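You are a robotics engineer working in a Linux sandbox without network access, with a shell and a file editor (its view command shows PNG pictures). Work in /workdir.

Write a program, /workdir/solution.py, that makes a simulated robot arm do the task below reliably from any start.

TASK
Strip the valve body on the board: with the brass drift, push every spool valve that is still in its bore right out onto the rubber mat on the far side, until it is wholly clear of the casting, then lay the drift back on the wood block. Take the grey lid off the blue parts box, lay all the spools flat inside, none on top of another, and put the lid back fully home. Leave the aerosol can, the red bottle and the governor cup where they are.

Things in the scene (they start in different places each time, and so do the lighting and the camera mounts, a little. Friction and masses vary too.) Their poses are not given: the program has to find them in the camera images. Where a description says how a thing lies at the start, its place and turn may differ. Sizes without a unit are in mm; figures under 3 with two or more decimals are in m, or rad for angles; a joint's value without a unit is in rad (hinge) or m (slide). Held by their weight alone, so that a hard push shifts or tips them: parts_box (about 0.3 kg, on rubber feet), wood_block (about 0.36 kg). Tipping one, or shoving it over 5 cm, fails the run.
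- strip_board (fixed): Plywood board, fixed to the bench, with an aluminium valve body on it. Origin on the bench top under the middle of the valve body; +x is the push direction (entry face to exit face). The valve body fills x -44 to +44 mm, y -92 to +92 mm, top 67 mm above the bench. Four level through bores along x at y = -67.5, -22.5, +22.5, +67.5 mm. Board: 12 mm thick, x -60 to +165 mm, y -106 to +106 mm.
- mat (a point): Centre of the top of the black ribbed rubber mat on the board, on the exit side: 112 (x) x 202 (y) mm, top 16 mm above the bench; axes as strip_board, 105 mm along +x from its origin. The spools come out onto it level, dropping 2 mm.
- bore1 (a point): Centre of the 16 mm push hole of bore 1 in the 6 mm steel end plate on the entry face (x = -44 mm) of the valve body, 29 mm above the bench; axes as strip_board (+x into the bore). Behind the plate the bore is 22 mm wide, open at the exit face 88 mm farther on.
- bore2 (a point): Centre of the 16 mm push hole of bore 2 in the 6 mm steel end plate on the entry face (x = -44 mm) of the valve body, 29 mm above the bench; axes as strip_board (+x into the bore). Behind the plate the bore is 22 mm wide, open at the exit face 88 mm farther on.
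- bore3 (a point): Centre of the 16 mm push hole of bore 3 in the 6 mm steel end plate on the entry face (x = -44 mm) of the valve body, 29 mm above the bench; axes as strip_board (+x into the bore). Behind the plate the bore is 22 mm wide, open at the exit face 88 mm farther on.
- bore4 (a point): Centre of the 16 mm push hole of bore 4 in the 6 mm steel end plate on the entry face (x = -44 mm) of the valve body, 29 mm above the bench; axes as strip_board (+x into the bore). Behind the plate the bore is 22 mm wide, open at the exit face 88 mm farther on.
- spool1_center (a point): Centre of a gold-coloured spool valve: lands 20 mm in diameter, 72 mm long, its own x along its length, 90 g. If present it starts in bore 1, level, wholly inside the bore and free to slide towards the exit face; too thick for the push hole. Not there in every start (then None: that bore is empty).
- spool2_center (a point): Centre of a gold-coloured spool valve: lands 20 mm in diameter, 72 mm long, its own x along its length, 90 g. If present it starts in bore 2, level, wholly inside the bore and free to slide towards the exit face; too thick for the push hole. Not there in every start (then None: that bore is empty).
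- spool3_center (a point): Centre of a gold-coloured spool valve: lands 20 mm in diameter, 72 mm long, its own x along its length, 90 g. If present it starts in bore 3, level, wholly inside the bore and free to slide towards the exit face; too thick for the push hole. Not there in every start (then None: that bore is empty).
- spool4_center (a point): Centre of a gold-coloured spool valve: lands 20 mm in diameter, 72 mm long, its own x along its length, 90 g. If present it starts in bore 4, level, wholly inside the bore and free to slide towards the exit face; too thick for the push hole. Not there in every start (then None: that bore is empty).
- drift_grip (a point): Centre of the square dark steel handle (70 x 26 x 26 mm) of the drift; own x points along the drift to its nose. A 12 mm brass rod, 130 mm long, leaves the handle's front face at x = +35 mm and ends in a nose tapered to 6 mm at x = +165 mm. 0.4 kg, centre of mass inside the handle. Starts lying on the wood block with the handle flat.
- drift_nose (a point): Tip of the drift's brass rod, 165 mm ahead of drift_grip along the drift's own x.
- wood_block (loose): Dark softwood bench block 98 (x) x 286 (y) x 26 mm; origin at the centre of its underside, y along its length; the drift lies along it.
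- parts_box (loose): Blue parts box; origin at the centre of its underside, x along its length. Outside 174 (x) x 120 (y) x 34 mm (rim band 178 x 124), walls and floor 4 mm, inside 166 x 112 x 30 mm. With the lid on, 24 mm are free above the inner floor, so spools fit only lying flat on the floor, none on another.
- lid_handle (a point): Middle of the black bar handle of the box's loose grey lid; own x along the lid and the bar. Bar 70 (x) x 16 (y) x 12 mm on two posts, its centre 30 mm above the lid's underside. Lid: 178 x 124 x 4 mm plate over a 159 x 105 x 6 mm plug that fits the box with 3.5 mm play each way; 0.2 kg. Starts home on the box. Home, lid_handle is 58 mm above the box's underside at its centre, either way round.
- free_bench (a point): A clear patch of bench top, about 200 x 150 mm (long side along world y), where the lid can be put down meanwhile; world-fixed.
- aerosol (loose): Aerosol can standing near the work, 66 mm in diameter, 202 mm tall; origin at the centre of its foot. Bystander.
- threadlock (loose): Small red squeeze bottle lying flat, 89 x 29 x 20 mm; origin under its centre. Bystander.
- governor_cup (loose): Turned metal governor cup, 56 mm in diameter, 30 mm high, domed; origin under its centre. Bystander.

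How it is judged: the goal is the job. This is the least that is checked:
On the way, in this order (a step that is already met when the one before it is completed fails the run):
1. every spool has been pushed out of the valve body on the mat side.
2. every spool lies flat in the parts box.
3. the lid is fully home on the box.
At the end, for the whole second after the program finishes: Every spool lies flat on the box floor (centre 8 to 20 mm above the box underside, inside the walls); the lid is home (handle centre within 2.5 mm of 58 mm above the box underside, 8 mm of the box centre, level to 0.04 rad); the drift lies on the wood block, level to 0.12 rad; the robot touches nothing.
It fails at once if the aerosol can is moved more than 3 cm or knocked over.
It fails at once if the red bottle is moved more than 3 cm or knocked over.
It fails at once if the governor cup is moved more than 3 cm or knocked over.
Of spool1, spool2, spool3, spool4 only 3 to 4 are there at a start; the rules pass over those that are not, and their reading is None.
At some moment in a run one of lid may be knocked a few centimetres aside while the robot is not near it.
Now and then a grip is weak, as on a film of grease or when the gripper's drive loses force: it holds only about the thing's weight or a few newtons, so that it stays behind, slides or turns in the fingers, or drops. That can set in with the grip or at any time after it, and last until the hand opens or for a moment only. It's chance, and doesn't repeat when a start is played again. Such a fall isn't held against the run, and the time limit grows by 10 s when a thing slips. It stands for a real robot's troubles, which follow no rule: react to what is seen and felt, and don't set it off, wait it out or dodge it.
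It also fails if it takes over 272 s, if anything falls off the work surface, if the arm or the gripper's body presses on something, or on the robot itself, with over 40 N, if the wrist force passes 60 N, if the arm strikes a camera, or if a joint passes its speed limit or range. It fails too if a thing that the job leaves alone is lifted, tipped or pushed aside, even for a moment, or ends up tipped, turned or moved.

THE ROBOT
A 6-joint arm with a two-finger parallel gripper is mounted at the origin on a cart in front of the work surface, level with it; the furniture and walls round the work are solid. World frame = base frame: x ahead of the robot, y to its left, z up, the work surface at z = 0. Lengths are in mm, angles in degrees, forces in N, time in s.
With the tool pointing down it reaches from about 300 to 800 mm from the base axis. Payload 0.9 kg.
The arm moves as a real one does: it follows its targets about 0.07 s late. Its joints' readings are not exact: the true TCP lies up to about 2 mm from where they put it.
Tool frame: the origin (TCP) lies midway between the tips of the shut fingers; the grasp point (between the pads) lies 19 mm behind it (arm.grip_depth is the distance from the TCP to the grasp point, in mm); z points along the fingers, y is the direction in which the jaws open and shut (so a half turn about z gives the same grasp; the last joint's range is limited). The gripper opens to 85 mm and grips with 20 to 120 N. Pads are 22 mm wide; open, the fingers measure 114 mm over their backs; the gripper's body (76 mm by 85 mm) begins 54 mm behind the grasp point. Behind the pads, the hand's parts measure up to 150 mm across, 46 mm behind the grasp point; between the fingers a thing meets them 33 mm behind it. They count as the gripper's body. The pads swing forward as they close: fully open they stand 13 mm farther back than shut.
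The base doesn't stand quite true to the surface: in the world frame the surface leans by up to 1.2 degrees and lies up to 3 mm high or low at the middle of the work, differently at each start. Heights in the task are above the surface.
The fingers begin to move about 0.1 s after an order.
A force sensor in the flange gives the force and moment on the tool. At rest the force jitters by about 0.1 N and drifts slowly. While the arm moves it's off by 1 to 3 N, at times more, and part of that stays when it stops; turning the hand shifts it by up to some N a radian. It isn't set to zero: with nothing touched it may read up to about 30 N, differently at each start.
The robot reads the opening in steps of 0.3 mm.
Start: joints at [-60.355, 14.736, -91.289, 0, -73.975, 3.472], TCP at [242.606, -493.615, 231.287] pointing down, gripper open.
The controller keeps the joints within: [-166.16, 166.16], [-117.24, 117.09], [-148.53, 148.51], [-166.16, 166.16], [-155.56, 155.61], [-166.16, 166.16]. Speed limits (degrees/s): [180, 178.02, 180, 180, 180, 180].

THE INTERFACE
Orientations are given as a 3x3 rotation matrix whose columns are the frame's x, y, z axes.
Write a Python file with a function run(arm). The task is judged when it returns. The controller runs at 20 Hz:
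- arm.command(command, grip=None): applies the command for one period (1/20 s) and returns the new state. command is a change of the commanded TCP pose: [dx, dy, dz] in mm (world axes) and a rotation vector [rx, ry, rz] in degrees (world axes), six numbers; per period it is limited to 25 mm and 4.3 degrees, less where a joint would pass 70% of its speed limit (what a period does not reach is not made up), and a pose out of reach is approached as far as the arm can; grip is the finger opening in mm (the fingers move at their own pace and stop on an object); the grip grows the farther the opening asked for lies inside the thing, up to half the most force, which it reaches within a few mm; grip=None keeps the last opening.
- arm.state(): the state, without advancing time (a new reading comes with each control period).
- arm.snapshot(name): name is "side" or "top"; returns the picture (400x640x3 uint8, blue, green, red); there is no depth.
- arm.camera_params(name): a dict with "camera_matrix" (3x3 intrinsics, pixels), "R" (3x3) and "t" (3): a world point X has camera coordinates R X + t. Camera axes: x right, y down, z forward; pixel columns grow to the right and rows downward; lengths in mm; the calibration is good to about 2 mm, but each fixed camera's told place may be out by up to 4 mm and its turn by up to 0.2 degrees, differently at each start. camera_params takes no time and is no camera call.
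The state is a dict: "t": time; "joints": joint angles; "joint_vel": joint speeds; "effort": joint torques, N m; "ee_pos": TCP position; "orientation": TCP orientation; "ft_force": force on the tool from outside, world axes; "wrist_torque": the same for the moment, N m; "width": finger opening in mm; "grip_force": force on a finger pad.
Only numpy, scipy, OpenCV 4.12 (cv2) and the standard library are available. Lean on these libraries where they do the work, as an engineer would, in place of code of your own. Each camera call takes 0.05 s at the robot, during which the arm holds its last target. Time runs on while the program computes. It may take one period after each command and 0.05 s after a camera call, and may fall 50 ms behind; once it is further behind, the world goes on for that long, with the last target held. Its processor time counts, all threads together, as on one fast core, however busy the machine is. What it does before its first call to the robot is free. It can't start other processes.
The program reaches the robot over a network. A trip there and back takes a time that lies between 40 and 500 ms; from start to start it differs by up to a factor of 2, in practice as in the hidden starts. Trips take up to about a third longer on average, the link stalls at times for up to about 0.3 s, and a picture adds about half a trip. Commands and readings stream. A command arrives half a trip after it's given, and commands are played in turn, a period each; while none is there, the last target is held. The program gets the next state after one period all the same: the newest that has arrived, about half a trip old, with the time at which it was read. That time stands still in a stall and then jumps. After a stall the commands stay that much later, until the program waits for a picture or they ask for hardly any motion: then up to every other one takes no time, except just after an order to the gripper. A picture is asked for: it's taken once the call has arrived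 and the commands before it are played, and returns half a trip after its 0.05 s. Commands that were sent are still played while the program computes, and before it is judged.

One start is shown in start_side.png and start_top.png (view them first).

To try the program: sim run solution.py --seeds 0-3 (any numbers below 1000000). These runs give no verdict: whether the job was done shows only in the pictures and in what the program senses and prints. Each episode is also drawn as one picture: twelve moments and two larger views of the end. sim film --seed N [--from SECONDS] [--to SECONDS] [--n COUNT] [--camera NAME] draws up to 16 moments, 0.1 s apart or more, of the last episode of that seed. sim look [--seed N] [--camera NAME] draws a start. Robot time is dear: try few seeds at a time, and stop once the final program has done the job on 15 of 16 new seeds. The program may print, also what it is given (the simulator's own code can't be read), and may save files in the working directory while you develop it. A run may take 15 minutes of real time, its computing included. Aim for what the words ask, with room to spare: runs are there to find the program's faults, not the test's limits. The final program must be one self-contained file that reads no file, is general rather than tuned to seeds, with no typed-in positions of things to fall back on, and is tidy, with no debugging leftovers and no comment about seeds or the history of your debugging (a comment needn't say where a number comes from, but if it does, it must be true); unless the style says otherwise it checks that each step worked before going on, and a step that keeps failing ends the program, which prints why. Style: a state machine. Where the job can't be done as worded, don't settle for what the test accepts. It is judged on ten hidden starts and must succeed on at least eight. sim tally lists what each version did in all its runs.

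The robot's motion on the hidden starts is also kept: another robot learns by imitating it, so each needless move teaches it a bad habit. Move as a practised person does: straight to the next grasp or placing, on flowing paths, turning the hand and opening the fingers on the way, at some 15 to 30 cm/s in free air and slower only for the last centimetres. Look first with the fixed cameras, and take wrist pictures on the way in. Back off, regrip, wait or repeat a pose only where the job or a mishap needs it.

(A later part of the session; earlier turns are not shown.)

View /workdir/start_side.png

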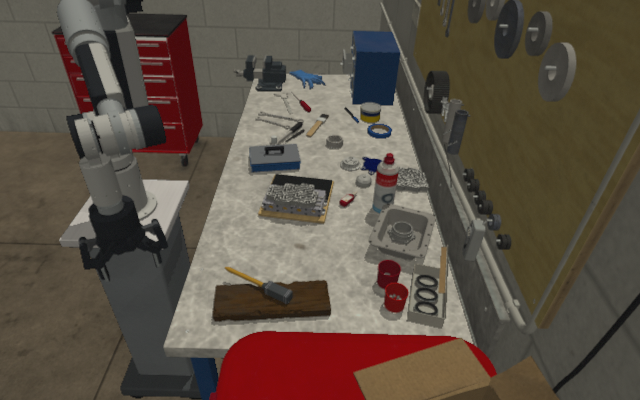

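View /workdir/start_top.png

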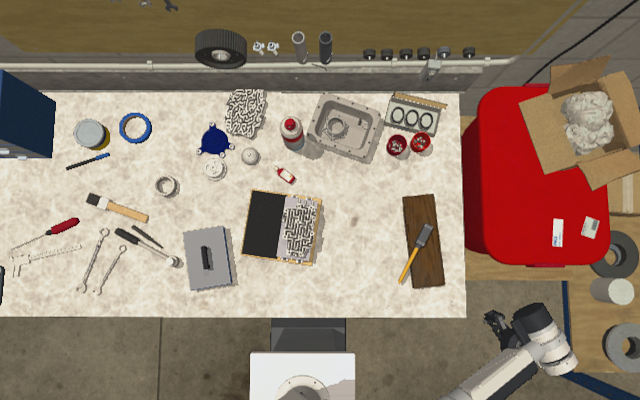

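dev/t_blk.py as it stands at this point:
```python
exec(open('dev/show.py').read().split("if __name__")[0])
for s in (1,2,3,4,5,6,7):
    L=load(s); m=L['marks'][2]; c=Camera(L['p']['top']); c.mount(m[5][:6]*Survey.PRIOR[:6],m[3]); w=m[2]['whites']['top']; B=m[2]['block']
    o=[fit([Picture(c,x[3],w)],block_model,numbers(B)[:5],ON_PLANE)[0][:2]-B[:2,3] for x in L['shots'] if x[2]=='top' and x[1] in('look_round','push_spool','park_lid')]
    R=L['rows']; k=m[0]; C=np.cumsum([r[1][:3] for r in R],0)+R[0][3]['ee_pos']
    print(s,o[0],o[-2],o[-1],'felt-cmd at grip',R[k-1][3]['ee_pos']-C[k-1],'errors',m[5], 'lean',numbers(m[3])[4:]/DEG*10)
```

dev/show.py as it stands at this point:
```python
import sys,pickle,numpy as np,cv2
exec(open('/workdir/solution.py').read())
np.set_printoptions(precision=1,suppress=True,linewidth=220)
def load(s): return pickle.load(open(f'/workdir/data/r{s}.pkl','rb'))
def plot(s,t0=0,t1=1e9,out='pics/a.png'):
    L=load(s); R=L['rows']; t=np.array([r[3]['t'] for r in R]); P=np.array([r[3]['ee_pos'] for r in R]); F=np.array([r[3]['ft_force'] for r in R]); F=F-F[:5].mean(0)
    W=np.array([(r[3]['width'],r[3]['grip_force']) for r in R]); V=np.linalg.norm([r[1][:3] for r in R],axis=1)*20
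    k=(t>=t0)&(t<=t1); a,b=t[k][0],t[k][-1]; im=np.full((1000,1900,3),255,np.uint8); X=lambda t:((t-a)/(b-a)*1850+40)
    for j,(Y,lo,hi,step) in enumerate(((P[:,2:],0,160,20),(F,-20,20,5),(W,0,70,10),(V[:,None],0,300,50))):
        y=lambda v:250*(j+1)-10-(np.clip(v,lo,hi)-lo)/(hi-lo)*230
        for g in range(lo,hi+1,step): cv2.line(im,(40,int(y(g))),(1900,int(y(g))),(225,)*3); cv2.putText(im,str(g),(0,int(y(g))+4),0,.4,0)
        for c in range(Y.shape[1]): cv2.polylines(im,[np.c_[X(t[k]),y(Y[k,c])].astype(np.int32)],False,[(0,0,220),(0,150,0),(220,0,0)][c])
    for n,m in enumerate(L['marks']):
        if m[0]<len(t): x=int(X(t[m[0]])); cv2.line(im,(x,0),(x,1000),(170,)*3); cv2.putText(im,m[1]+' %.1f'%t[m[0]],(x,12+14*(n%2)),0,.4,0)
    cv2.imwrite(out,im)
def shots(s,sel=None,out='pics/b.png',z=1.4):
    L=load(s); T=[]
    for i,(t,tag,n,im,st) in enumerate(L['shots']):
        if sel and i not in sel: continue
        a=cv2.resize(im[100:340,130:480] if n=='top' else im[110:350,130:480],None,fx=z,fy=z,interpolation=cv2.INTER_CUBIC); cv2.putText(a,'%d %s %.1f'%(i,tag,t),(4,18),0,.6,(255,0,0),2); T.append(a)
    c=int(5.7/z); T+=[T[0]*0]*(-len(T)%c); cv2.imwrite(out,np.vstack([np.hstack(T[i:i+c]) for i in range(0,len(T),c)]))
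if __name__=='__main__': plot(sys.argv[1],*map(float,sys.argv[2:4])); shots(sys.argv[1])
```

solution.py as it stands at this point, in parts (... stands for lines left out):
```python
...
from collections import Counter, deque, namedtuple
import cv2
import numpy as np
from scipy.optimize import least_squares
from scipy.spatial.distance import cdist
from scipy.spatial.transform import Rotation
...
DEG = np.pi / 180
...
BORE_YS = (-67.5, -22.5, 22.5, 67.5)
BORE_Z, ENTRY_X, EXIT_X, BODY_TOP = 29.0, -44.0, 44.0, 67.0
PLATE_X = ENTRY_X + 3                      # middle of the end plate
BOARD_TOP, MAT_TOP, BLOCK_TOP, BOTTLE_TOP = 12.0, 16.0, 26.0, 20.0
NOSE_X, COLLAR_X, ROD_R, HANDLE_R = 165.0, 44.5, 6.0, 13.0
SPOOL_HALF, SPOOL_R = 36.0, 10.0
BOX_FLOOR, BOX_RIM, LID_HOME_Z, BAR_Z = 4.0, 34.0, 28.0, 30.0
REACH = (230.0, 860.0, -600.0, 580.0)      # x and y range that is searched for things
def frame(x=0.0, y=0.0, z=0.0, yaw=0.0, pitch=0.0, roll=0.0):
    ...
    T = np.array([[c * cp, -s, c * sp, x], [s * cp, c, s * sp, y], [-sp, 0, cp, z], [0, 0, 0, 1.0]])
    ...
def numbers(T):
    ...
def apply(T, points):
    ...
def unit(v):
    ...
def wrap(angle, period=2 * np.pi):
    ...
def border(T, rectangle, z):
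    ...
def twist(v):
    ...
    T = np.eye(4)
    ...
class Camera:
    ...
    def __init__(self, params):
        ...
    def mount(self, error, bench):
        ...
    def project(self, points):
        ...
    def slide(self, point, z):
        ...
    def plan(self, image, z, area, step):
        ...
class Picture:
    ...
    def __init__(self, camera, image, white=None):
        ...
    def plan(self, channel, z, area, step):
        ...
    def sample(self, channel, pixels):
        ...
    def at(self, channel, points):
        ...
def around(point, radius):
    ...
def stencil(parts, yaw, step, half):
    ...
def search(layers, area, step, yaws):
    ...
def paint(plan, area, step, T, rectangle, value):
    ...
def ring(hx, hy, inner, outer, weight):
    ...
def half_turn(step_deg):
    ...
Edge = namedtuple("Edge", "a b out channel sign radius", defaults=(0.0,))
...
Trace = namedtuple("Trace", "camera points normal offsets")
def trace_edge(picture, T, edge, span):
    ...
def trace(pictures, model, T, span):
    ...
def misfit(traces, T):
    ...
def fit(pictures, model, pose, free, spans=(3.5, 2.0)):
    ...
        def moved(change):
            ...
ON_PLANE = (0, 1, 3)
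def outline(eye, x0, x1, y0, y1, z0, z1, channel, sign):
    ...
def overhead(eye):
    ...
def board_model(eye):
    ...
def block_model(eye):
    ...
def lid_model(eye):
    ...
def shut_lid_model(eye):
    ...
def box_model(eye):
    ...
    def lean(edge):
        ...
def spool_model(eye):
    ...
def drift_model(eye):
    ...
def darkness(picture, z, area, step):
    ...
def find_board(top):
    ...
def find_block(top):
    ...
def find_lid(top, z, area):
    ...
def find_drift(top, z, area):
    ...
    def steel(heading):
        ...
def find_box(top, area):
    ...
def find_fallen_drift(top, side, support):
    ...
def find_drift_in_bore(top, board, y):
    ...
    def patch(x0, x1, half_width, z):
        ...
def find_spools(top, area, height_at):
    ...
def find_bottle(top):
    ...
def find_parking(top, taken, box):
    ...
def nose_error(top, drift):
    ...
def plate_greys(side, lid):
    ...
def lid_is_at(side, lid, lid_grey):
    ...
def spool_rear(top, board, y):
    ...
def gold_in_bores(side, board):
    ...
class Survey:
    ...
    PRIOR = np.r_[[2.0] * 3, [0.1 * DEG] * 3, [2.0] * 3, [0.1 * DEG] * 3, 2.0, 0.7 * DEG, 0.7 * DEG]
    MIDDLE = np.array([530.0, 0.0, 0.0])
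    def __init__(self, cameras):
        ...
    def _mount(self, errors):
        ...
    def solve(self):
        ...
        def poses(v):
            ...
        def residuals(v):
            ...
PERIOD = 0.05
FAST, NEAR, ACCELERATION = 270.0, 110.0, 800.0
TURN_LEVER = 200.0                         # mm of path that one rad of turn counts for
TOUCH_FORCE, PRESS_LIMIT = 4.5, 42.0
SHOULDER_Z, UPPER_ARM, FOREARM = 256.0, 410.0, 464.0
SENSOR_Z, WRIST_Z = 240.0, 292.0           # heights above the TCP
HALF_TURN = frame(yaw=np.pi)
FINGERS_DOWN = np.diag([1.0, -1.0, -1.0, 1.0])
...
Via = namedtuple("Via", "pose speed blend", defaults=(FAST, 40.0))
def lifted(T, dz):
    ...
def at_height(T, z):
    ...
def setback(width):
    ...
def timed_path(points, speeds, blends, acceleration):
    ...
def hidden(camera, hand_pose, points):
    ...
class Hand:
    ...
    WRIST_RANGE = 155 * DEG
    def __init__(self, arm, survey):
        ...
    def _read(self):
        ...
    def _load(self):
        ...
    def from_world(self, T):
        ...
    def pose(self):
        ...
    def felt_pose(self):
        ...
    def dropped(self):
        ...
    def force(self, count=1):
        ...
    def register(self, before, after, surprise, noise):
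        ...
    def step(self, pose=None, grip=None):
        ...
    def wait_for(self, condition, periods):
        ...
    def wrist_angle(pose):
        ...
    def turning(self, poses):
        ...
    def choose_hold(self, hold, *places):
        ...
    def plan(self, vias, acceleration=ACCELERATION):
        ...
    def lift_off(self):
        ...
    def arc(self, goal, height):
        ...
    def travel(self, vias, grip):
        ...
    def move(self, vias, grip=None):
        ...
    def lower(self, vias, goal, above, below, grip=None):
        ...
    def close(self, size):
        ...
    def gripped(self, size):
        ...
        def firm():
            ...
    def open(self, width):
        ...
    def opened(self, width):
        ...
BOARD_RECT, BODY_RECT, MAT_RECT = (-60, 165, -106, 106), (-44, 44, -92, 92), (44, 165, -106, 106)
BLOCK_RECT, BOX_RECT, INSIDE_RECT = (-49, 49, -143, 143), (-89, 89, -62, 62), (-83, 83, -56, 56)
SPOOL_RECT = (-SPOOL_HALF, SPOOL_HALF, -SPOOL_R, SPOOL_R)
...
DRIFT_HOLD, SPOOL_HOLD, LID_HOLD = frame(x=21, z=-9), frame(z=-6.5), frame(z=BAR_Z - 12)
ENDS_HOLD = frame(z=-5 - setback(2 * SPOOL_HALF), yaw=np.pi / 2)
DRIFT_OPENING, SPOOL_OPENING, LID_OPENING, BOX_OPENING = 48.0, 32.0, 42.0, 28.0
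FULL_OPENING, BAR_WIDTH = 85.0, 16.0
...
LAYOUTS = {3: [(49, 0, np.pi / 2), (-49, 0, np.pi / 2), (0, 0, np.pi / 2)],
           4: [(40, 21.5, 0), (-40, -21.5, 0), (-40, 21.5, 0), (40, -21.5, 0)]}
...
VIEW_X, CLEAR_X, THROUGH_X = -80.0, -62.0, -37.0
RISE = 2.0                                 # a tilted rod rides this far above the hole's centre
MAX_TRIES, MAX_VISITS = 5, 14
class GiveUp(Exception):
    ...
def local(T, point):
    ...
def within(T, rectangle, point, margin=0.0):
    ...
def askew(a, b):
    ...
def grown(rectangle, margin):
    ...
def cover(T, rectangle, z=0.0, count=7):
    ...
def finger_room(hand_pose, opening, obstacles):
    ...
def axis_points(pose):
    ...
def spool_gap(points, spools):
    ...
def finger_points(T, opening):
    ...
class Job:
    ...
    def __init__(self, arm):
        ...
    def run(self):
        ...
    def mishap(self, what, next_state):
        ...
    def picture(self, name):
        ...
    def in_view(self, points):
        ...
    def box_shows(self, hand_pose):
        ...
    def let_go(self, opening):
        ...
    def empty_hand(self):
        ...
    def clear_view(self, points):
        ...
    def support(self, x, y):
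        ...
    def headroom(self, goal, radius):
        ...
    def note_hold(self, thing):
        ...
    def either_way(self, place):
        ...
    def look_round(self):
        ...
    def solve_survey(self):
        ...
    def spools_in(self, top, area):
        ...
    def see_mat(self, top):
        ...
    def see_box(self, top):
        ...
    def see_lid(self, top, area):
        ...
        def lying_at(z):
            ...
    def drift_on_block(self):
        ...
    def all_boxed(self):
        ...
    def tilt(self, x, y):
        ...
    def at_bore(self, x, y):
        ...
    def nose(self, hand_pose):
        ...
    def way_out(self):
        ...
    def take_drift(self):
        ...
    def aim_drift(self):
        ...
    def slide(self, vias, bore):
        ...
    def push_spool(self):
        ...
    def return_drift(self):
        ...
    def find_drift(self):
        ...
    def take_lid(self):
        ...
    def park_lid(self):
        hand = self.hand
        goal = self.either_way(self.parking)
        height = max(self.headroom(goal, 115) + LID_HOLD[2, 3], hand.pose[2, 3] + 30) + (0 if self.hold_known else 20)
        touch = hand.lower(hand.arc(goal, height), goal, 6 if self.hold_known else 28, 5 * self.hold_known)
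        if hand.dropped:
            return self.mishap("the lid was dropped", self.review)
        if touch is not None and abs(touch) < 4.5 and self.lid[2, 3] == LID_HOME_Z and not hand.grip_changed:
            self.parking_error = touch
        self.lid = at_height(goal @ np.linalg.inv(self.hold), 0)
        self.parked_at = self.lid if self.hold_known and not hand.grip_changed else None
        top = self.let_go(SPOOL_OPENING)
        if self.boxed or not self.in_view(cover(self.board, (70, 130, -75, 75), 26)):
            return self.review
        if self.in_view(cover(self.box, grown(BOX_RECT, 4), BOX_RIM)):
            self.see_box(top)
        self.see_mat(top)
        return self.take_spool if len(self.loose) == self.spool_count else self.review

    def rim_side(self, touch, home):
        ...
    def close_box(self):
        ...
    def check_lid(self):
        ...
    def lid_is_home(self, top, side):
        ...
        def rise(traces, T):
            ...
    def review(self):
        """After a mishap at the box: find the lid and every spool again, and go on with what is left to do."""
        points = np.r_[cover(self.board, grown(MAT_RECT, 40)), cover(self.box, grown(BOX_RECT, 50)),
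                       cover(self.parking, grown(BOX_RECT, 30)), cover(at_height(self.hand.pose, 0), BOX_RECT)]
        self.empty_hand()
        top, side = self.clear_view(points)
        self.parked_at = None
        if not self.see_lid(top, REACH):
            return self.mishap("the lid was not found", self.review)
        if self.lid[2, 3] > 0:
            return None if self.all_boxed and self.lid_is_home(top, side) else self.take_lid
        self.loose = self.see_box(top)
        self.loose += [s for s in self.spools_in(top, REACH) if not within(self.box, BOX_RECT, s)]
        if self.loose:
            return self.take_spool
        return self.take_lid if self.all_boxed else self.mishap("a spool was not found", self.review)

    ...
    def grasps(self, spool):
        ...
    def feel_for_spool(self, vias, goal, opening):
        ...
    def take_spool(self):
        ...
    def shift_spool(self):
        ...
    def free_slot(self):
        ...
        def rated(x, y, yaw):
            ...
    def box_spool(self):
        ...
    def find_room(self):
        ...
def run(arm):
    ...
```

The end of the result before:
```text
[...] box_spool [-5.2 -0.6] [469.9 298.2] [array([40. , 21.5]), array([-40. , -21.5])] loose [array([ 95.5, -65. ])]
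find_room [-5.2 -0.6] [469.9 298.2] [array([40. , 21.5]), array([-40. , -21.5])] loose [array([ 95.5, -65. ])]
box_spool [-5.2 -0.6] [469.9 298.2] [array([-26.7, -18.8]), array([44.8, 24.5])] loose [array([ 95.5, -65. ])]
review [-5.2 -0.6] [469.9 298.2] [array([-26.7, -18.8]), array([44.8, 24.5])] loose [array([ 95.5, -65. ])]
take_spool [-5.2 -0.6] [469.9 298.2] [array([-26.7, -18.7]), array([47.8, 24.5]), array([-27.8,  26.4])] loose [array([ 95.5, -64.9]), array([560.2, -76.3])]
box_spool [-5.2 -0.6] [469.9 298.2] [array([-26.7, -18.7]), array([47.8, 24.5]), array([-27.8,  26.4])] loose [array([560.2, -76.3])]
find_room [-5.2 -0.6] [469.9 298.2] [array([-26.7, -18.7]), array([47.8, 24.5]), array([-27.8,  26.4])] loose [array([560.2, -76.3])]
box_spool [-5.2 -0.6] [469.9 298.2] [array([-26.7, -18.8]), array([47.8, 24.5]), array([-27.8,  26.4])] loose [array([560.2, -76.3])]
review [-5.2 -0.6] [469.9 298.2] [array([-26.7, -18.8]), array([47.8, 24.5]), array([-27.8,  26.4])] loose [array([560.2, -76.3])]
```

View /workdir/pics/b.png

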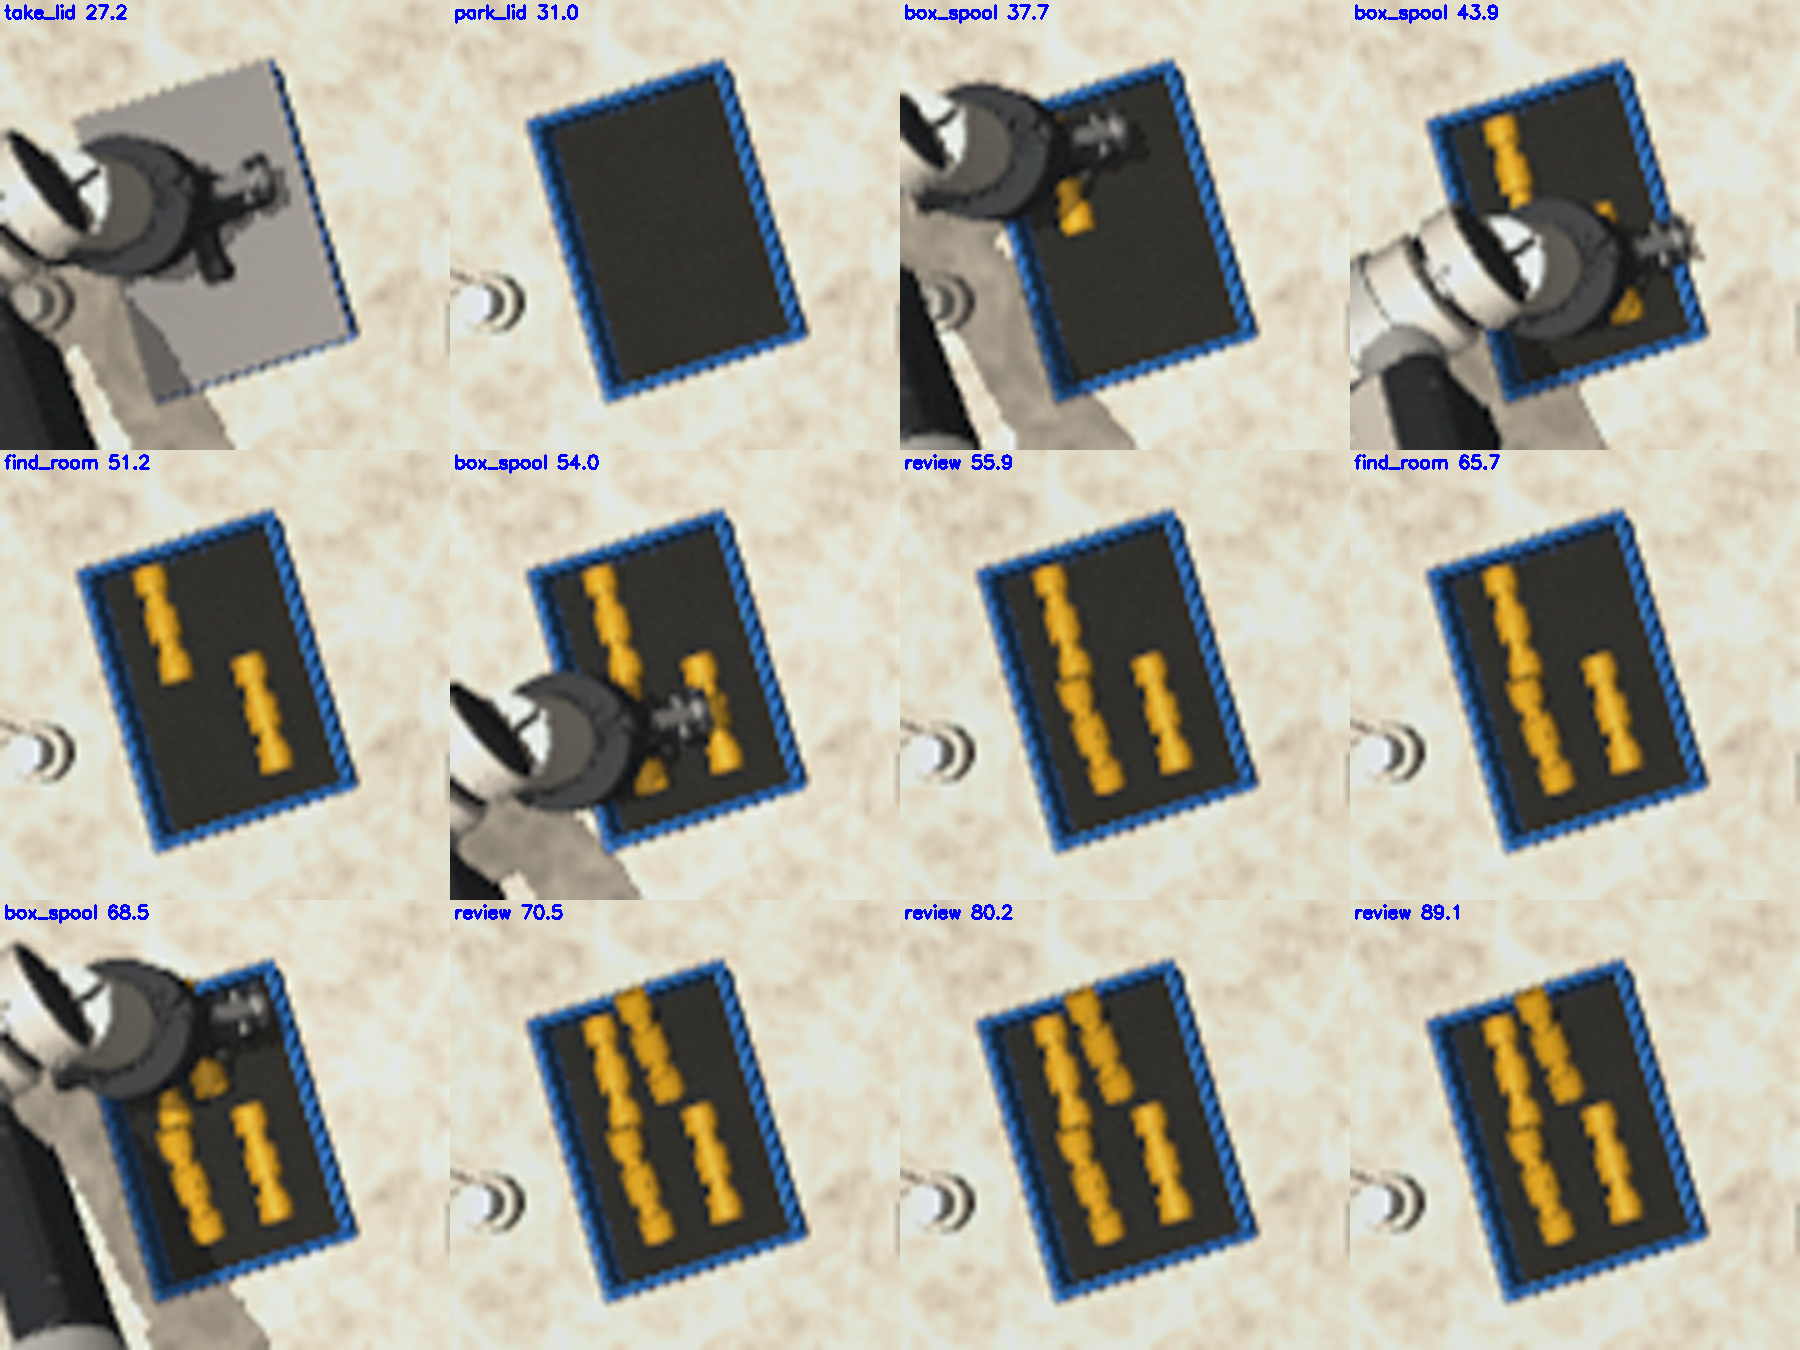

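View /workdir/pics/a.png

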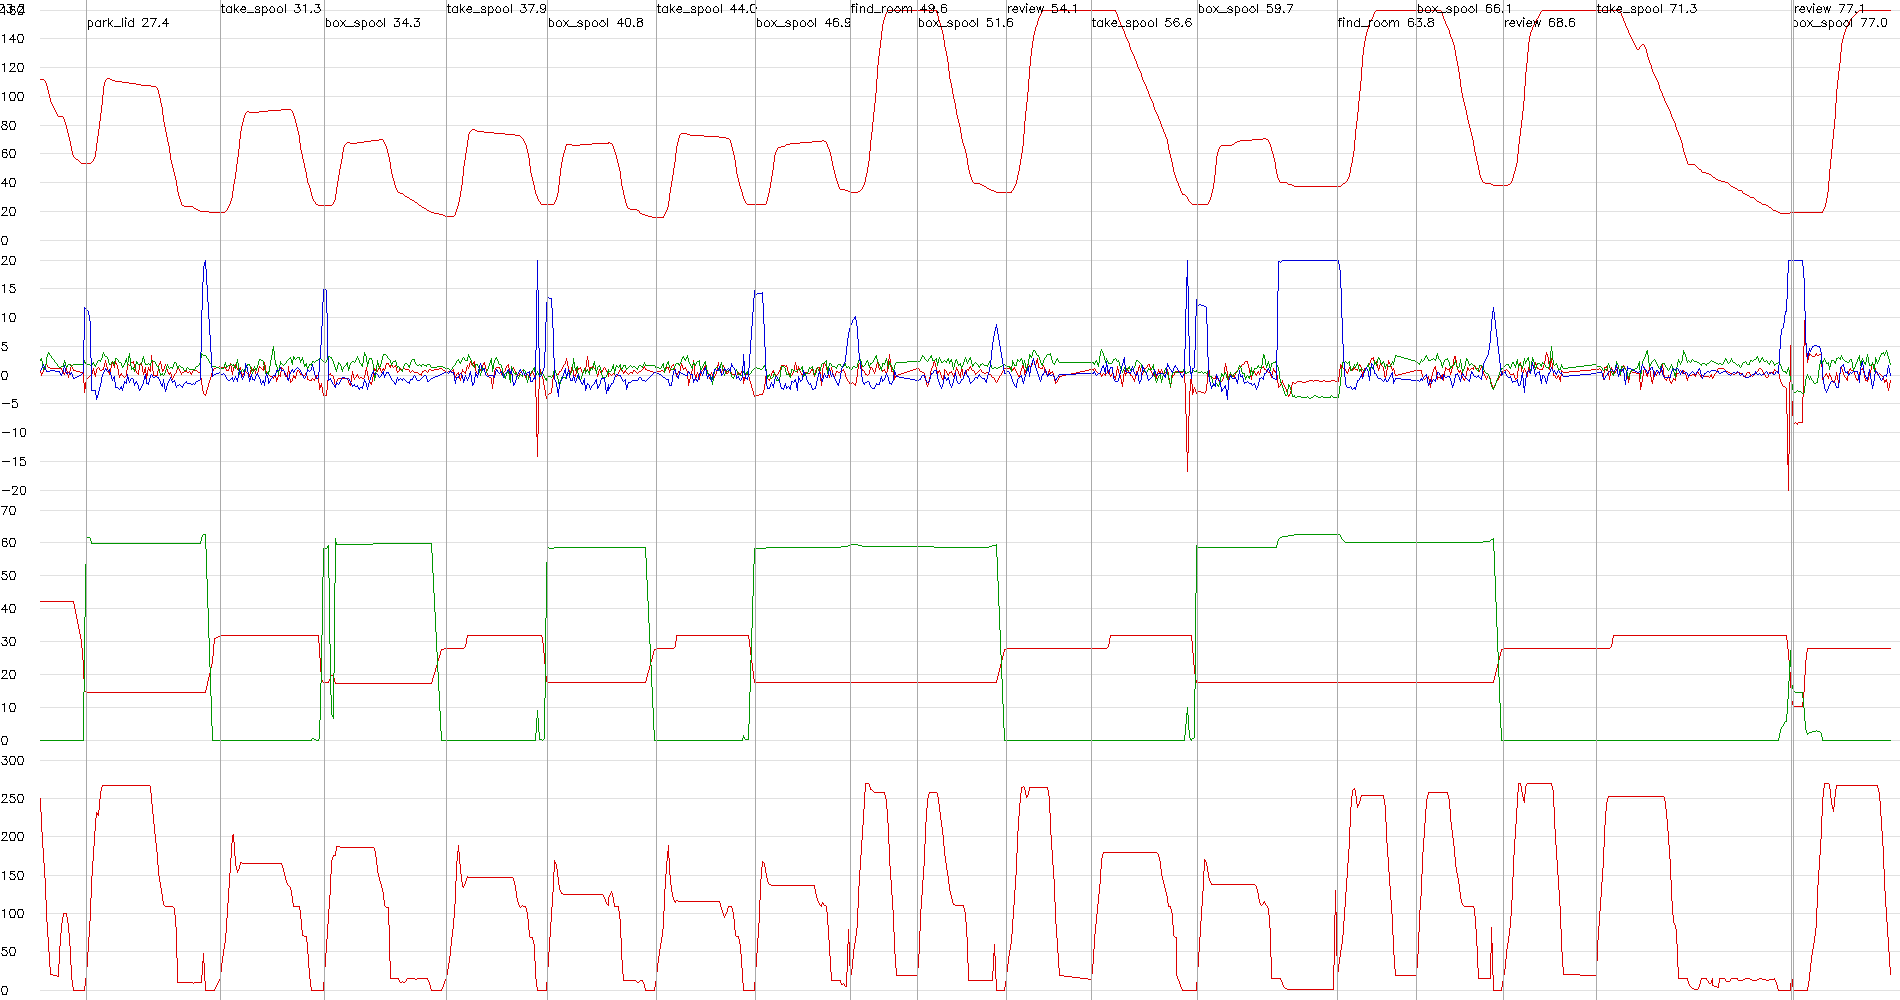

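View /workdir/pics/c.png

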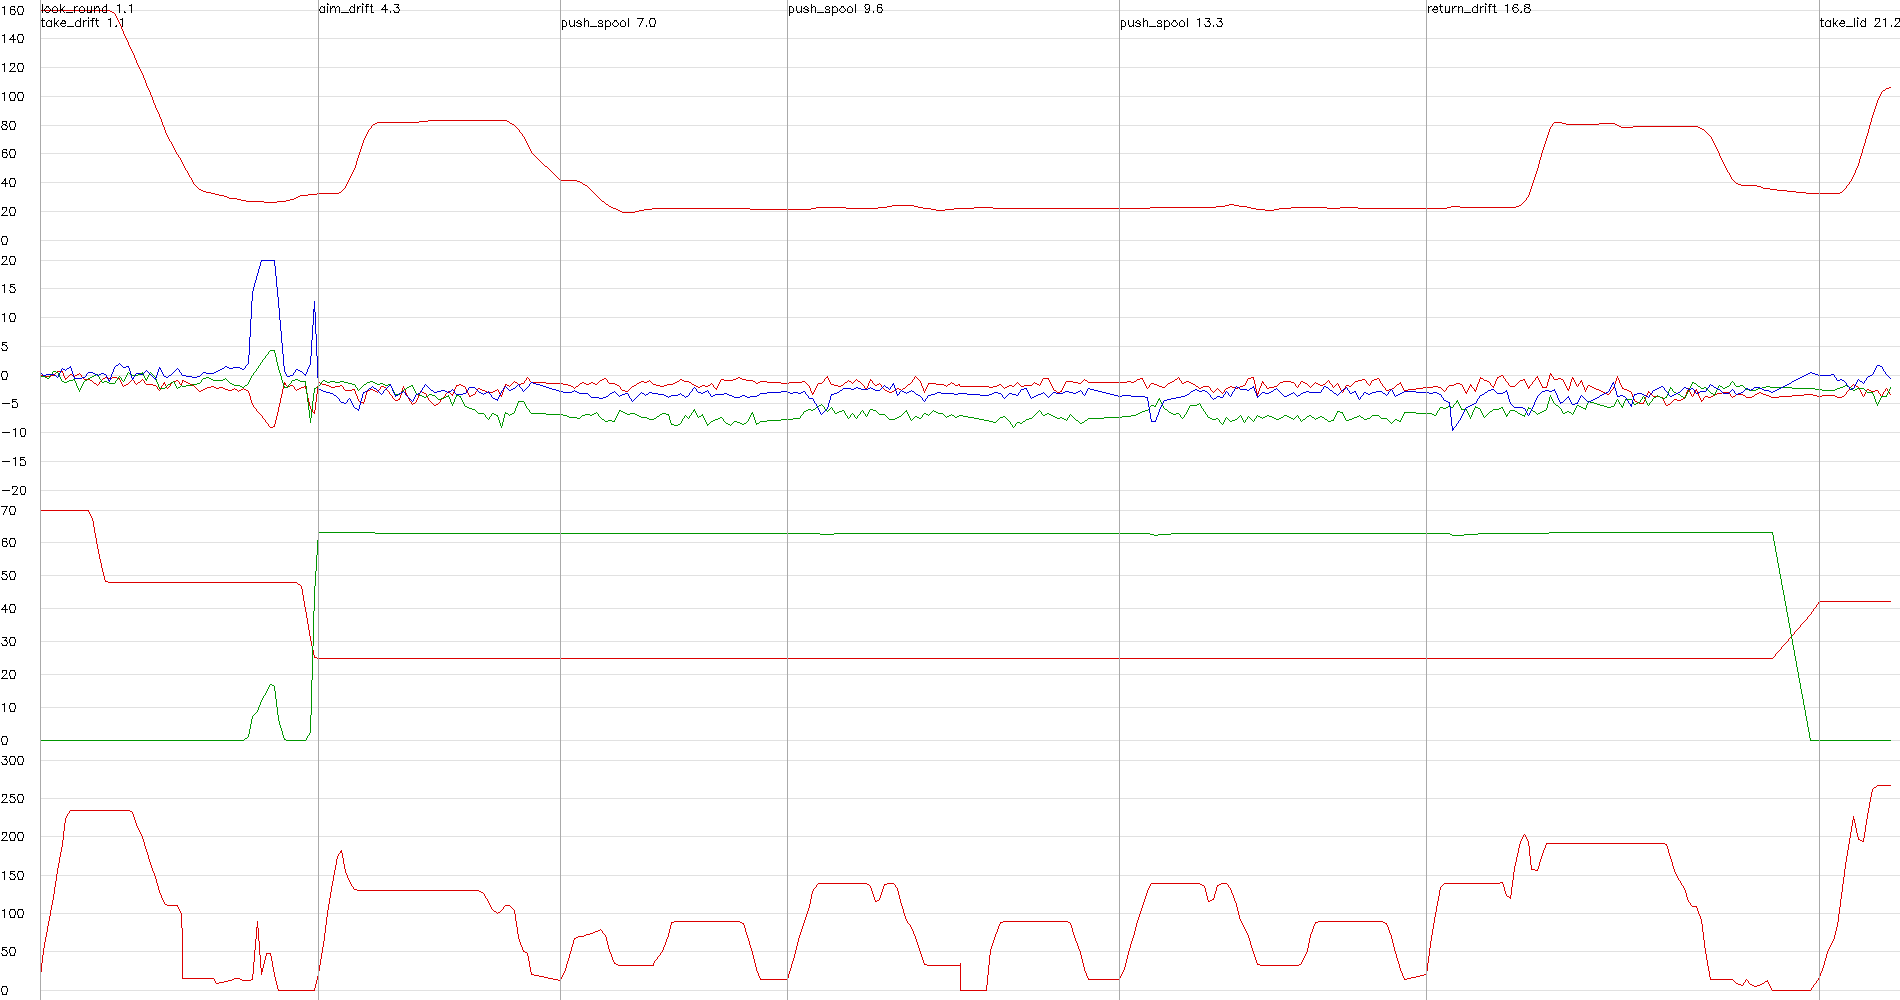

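```bash
cd /workdir && cat > dev/t_reg.py <<'P'
exec(open('dev/show.py').read().split("if __name__")[0])
T=[]
for s in sys.argv[1:]:
    L=load(s); M=L['marks']; R=L['rows']
    cams={k:Camera(L['p'][k]) for k in L['p']}; sv=Survey(cams); sv._mount(M[-1][5])
    def hp(st,off=(0,0)):
        X=np.eye(4); X[:3,:3],X[:3,3]=st['orientation'],st['ee_pos']; return frame(*off)@np.linalg.inv(sv.bench)@X@FINGERS_DOWN
    def pic(tag,k=0): 
        x=[x for x in L['shots'] if x[1]==tag and x[2]=='top'][k]; return Picture(cams['top'],x[3],M[-1][2]['whites']['top']),x[4],x[3]
    mk=lambda tag:[m for m in M if m[1]==tag][0]
    m=mk('aim_drift'); P,st,im=pic('aim_drift'); ex=hp(st)@np.linalg.inv(m[2]['hold']); e=nose_error(P,ex)
    if e is None: print(s,'none'); continue
    xs=np.arange(60,150,2.); ys=np.arange(-20,20.1,.5); G=P.at('gold',apply(ex,np.stack(np.meshgrid(xs,ys,[0.],indexing='ij'),-1)[:,:,0]))>.5
    w=G.sum(1)*.5; ok=(w>9)&(w<16); c=(G@ys)[ok]/G.sum(1)[ok]; sl=np.polyfit(xs[ok],c,1)
    out=f"{s} errs {M[-1][5][:15]}\n   nose {e[:2]} world {(ex[:3,:3]@e)[:2]} slope {sl[0]/DEG:.1f} from x={xs[ok][0]}"
    m=mk('take_lid'); P,_,_=pic('take_lid'); laid=m[2]['drift']; d=find_drift(P,39,around(apply(laid,(65,0,0)),150))
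    out+=f" | laid {(apply(frame(*d),(100,0,0))-apply(laid,(100,0,0)))[:2]} at grip {(apply(frame(*d),(21,0,0))-apply(laid,(21,0,0)))[:2]} yaw {wrap(d[3]-numbers(laid)[3])/DEG:.1f} off {m[4]}"
    m=mk('take_spool'); P,_,_=pic('box_spool'); lid=m[2]['lid']; d=find_lid(P,0,around(lid[:2,3],150))
    if d is not None: out+=f" | parked {d[:2]-lid[:2,3]} yaw {wrap(d[3]-numbers(lid)[3],np.pi)/DEG:.1f} off {m[4]} final {M[-1][4]}"
    out+=f" | mat y {np.mean([wrap(local(m[2]['board'],p)[1]-22.5,45) for p in m[2]['loose']]):.1f}"
    print(out)
    c=cams['top'].project(apply(ex,(120,0,0))).astype(int)-(40,30); z=cv2.resize(im[c[1]:c[1]+60,c[0]:c[0]+80],None,fx=6,fy=6,interpolation=cv2.INTER_CUBIC)
    for u in cams['top'].project(apply(ex,[(x,0,0) for x in range(45,166,10)])): cv2.circle(z,tuple(((u-c+.5)*6).astype(int)),2,(0,0,255),-1)
    cv2.putText(z,s,(4,18),0,.6,(255,0,0),2); T.append(z)
T+=[T[0]*0]*(-len(T)%4); cv2.imwrite('pics/b.png',np.vstack([np.hstack(T[i:i+4]) for i in range(0,len(T),4)]))
P
python3 dev/t_reg.py 410 414 15 12 13 14 206 209 307 310 0 7 11 10 3 6
```

View /workdir/pics/b.png

```text
410 errs [ 0.3  0.4  0.9 -0.4 -0.5  0.6  0.3  0.7  0.8 -0.4  0.1 -0.5  1.7  1.3 -0.1]
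   nose [3.5 5.2] world [-5.2  3.6] slope 3.0 from x=90.0 | laid [-1.9  8.9] at grip [-1.3  4. ] yaw 3.6 off [-5.2 -0.6] | parked [ 59.5 -17.6] yaw -0.7 off [-5.2 -0.6] final [-5.2 -0.6] | mat y 2.5
414 errs [ 1.  -0.7  0.   0.6  0.5  0.4 -0.7  0.4  1.6 -0.6 -0.7 -0.5  0.7 -0.5 -0.4]
   nose [4. 2.] world [-2.3  3.8] slope 4.1 from x=124.0 | laid [0.3 2.8] at grip [0.5 1. ] yaw 1.4 off [-2.1  1. ] | parked [1.6 0.5] yaw 0.9 off [-2.   2.4] final [-0.6  1.7] | mat y -0.5
15 errs [ 0.8 -0.1  0.1  0.3 -0.1 -0.3 -0.   0.5  1.3 -1.   0.3  0.3 -0.4  1.3 -0.9]
   nose [-2.   3.8] world [-4.  -1.3] slope 0.8 from x=94.0 | laid [-2.   2.1] at grip [-2.  2.] yaw 0.1 off [-3.7  0.7] | parked [-69.5 -10.8] yaw 0.6 off [-3.4  2.4] final [-3.4  2.4] | mat y -0.9
12 errs [ 0.7 -0.2  0.9  0.2  0.4  1.1 -0.4  0.8  1.5 -0.9 -1.2 -0.6  0.6 -0.7 -0.7]
   nose [ 1.5 -0.2] world [0.4 1.5] slope -1.6 from x=84.0 | laid [-6.5 -1.8] at grip [-6.8  2.2] yaw -2.9 off [0.3 0.7] | parked [0.2 4.1] yaw 0.2 off [-0.2  0.7] final [1.  4.3] | mat y -0.3
13 errs [ 0.6 -0.5 -0.3  0.6  0.1  0.1 -0.4  0.3  1.  -0.2 -0.6  0.1  1.4  0.7  1.1]
   nose [ 2.5 -0.2] world [0.  2.5] slope -1.7 from x=70.0 | laid [-4.9 -3.1] at grip [-5.  -0.3] yaw -2.0 off [0.1 1.2] | parked [0.1 2.2] yaw 0.6 off [-0.4  0.4] final [-0.2  2.1] | mat y -0.2
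14 errs [-0.6  0.2 -0.8 -0.3 -1.4  0.9  0.3  0.2 -0.6 -1.3 -0.4 -0.3 -0.2 -0.4 -0.4]
   nose [3.5 1.5] world [-2.   3.2] slope -0.2 from x=80.0 | laid [ 0.6 -2.7] at grip [ 0.6 -2.3] yaw -0.3 off [-1.6  0.9] | parked [2.8 0.6] yaw -0.1 off [-1.7 -0.4] final [-1.7 -0.4] | mat y -0.4
Traceback (most recent call last):
  File "/workdir/dev/t_reg.py", line 14, in <module>
    w=G.sum(1)*.5; ok=(w>9)&(w<16); c=(G@ys)[ok]/G.sum(1)[ok]; sl=np.polyfit(xs[ok],c,1)
                                                                  ~~~~~~~~~~^^^^^^^^^^^^
TypeError: expected non-empty vector for x
```

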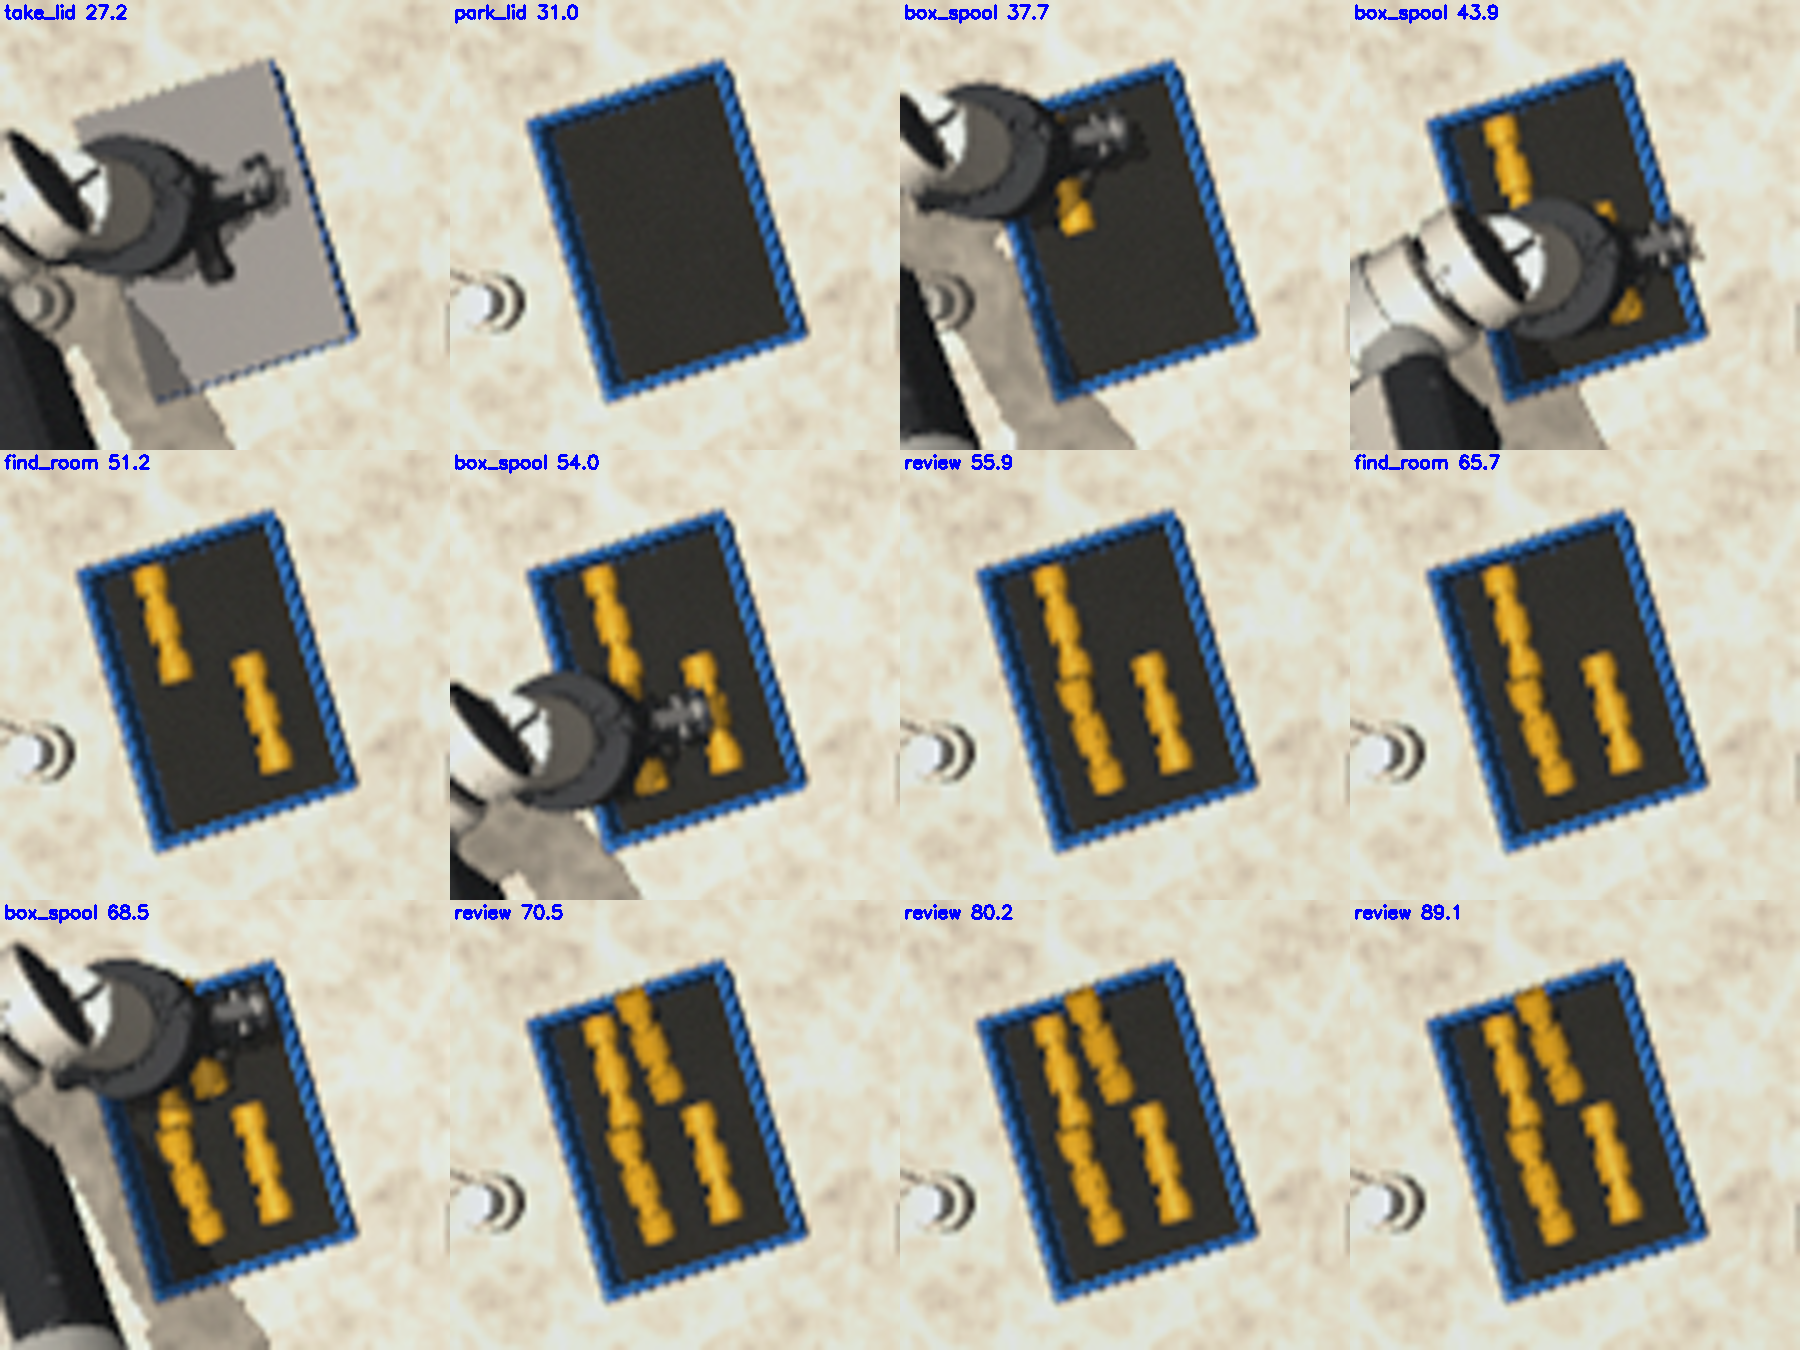

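```bash
cd /workdir && cat dev/t_look.py; ls data | head -80 | tr '\n' ' '; ls pics | grep -i look | head -5; python3 -c "
exec(open('dev/show.py').read().split('if __name__')[0])
T=[]
for s in (414,410,14,7):
    L=load(s); T.append(np.vstack([cv2.resize(L['shots'][0][3][110:220,240:360],None,fx=4,fy=4,interpolation=cv2.INTER_CUBIC),cv2.resize(L['shots'][1][3][130:240,340:460],None,fx=4,fy=4,interpolation=cv2.INTER_CUBIC)]))
    print(Camera(L['p']['top']).eye,Camera(L['p']['side']).eye)
cv2.imwrite('pics/b.png',np.hstack(T))"
```

View /workdir/pics/b.png

```text
import sys,pickle,time,glob; sys.path.insert(0,'dev')
from p1_vision import *
np.set_printoptions(precision=0,suppress=True,linewidth=200)
D=[pickle.load(open(f'data/seed{i}.pkl','rb')) for i in range(16)]
p=dict(D[0]['top_p']); p['R']=Rotation.from_matrix([d['top_p']['R'] for d in D]).mean().as_matrix(); p['t']=np.mean([d['top_p']['t'] for d in D],0)
items=[(i,d['top_p'],d['top']) for i,d in enumerate(D)]+[(int(f[-7:-4]),p,cv2.imread(f)) for f in sorted(glob.glob('data/look/*.png'))]
tiles=[];XB=[]
for i,p,im in items:
    c=Camera(p); top=Picture(c,im)
    board=find_board(top); block=find_block(top); lid=find_lid(top,LID_HOME_Z,REACH); drift=find_drift(top,39,around(block,260))
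    if any(v is None for v in(board,block,lid,drift)): print(i,'MISSING',board,block,lid,drift); continue
    Bi=np.linalg.inv(frame(*board))
    q=apply(Bi@frame(*block),np.mgrid[-49:50:2,-143:144:2,0:1].reshape(3,-1).T); q=q[abs(q[:,1])<85]
    r,cc=np.nonzero(top.plan('red',15,REACH,2)>.25); b=apply(Bi,np.c_[REACH[0]+2*cc,REACH[2]+2*r,0*r]); b=b[(abs(b[:,1])<90)&(b[:,0]<-44)&(b[:,0]>-260)]
    XB.append(q[:,0].max() if len(q) else -999.); XB[-1]=np.float64(XB[-1])
    if XB[-1]>-200 or len(b): print(i,XB[-1].round(),'bottle',(b.min(0),b.max(0)) if len(b) else '')
    t=im[90:340,140:490].copy()
    for m,P in((board_model,board),(block_model,block),(lid_model,lid),(drift_model,drift)):
        for e in m(apply(np.linalg.inv(frame(*P)),c.eye)):
            u=c.project(apply(frame(*P),[e.a,e.b]))-(140,90); cv2.line(t,*[tuple(int(round(c)) for c in q) for q in u],(0,255,0))
    cv2.putText(t,str(i),(5,20),0,.6,(255,0,0),2); tiles.append(t)
print(np.sort(XB))
tiles=tiles[16:]; tiles+=[tiles[0]*0]*(84-len(tiles))
for k,n in enumerate('ab'): cv2.imwrite(f'pics/{n}.png',np.vstack([np.hstack(tiles[k*42+i*6:k*42+i*6+6]) for i in range(7)]))
exp1_576572.pkl exp2_605595.pkl look r0.pkl r1.pkl r10.pkl r11.pkl r12.pkl r13.pkl r14.pkl r15.pkl r2.pkl r206.pkl r209.pkl r3.pkl r307.pkl r310.pkl r4.pkl r410.pkl r414.pkl r5.pkl r6.pkl r7.pkl r8.pkl r9.pkl seed0.pkl seed1.pkl seed10.pkl seed11.pkl seed12.pkl seed13.pkl seed14.pkl seed15.pkl seed2.pkl seed3.pkl seed4.pkl seed5.pkl seed6.pkl seed7.pkl seed8.pkl seed9.pkl look_1.png
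[ 421.3  -25.4 1375.6] [  596.4 -1105.1   910.5]
[ 422.5  -58.6 1393.3] [  584.8 -1094.9   881.6]
[ 407.8  -45.1 1362.4] [  602.1 -1071.2   886.5]
[ 433.8  -60.5 1363.4] [  571.4 -1126.    851.8]
```

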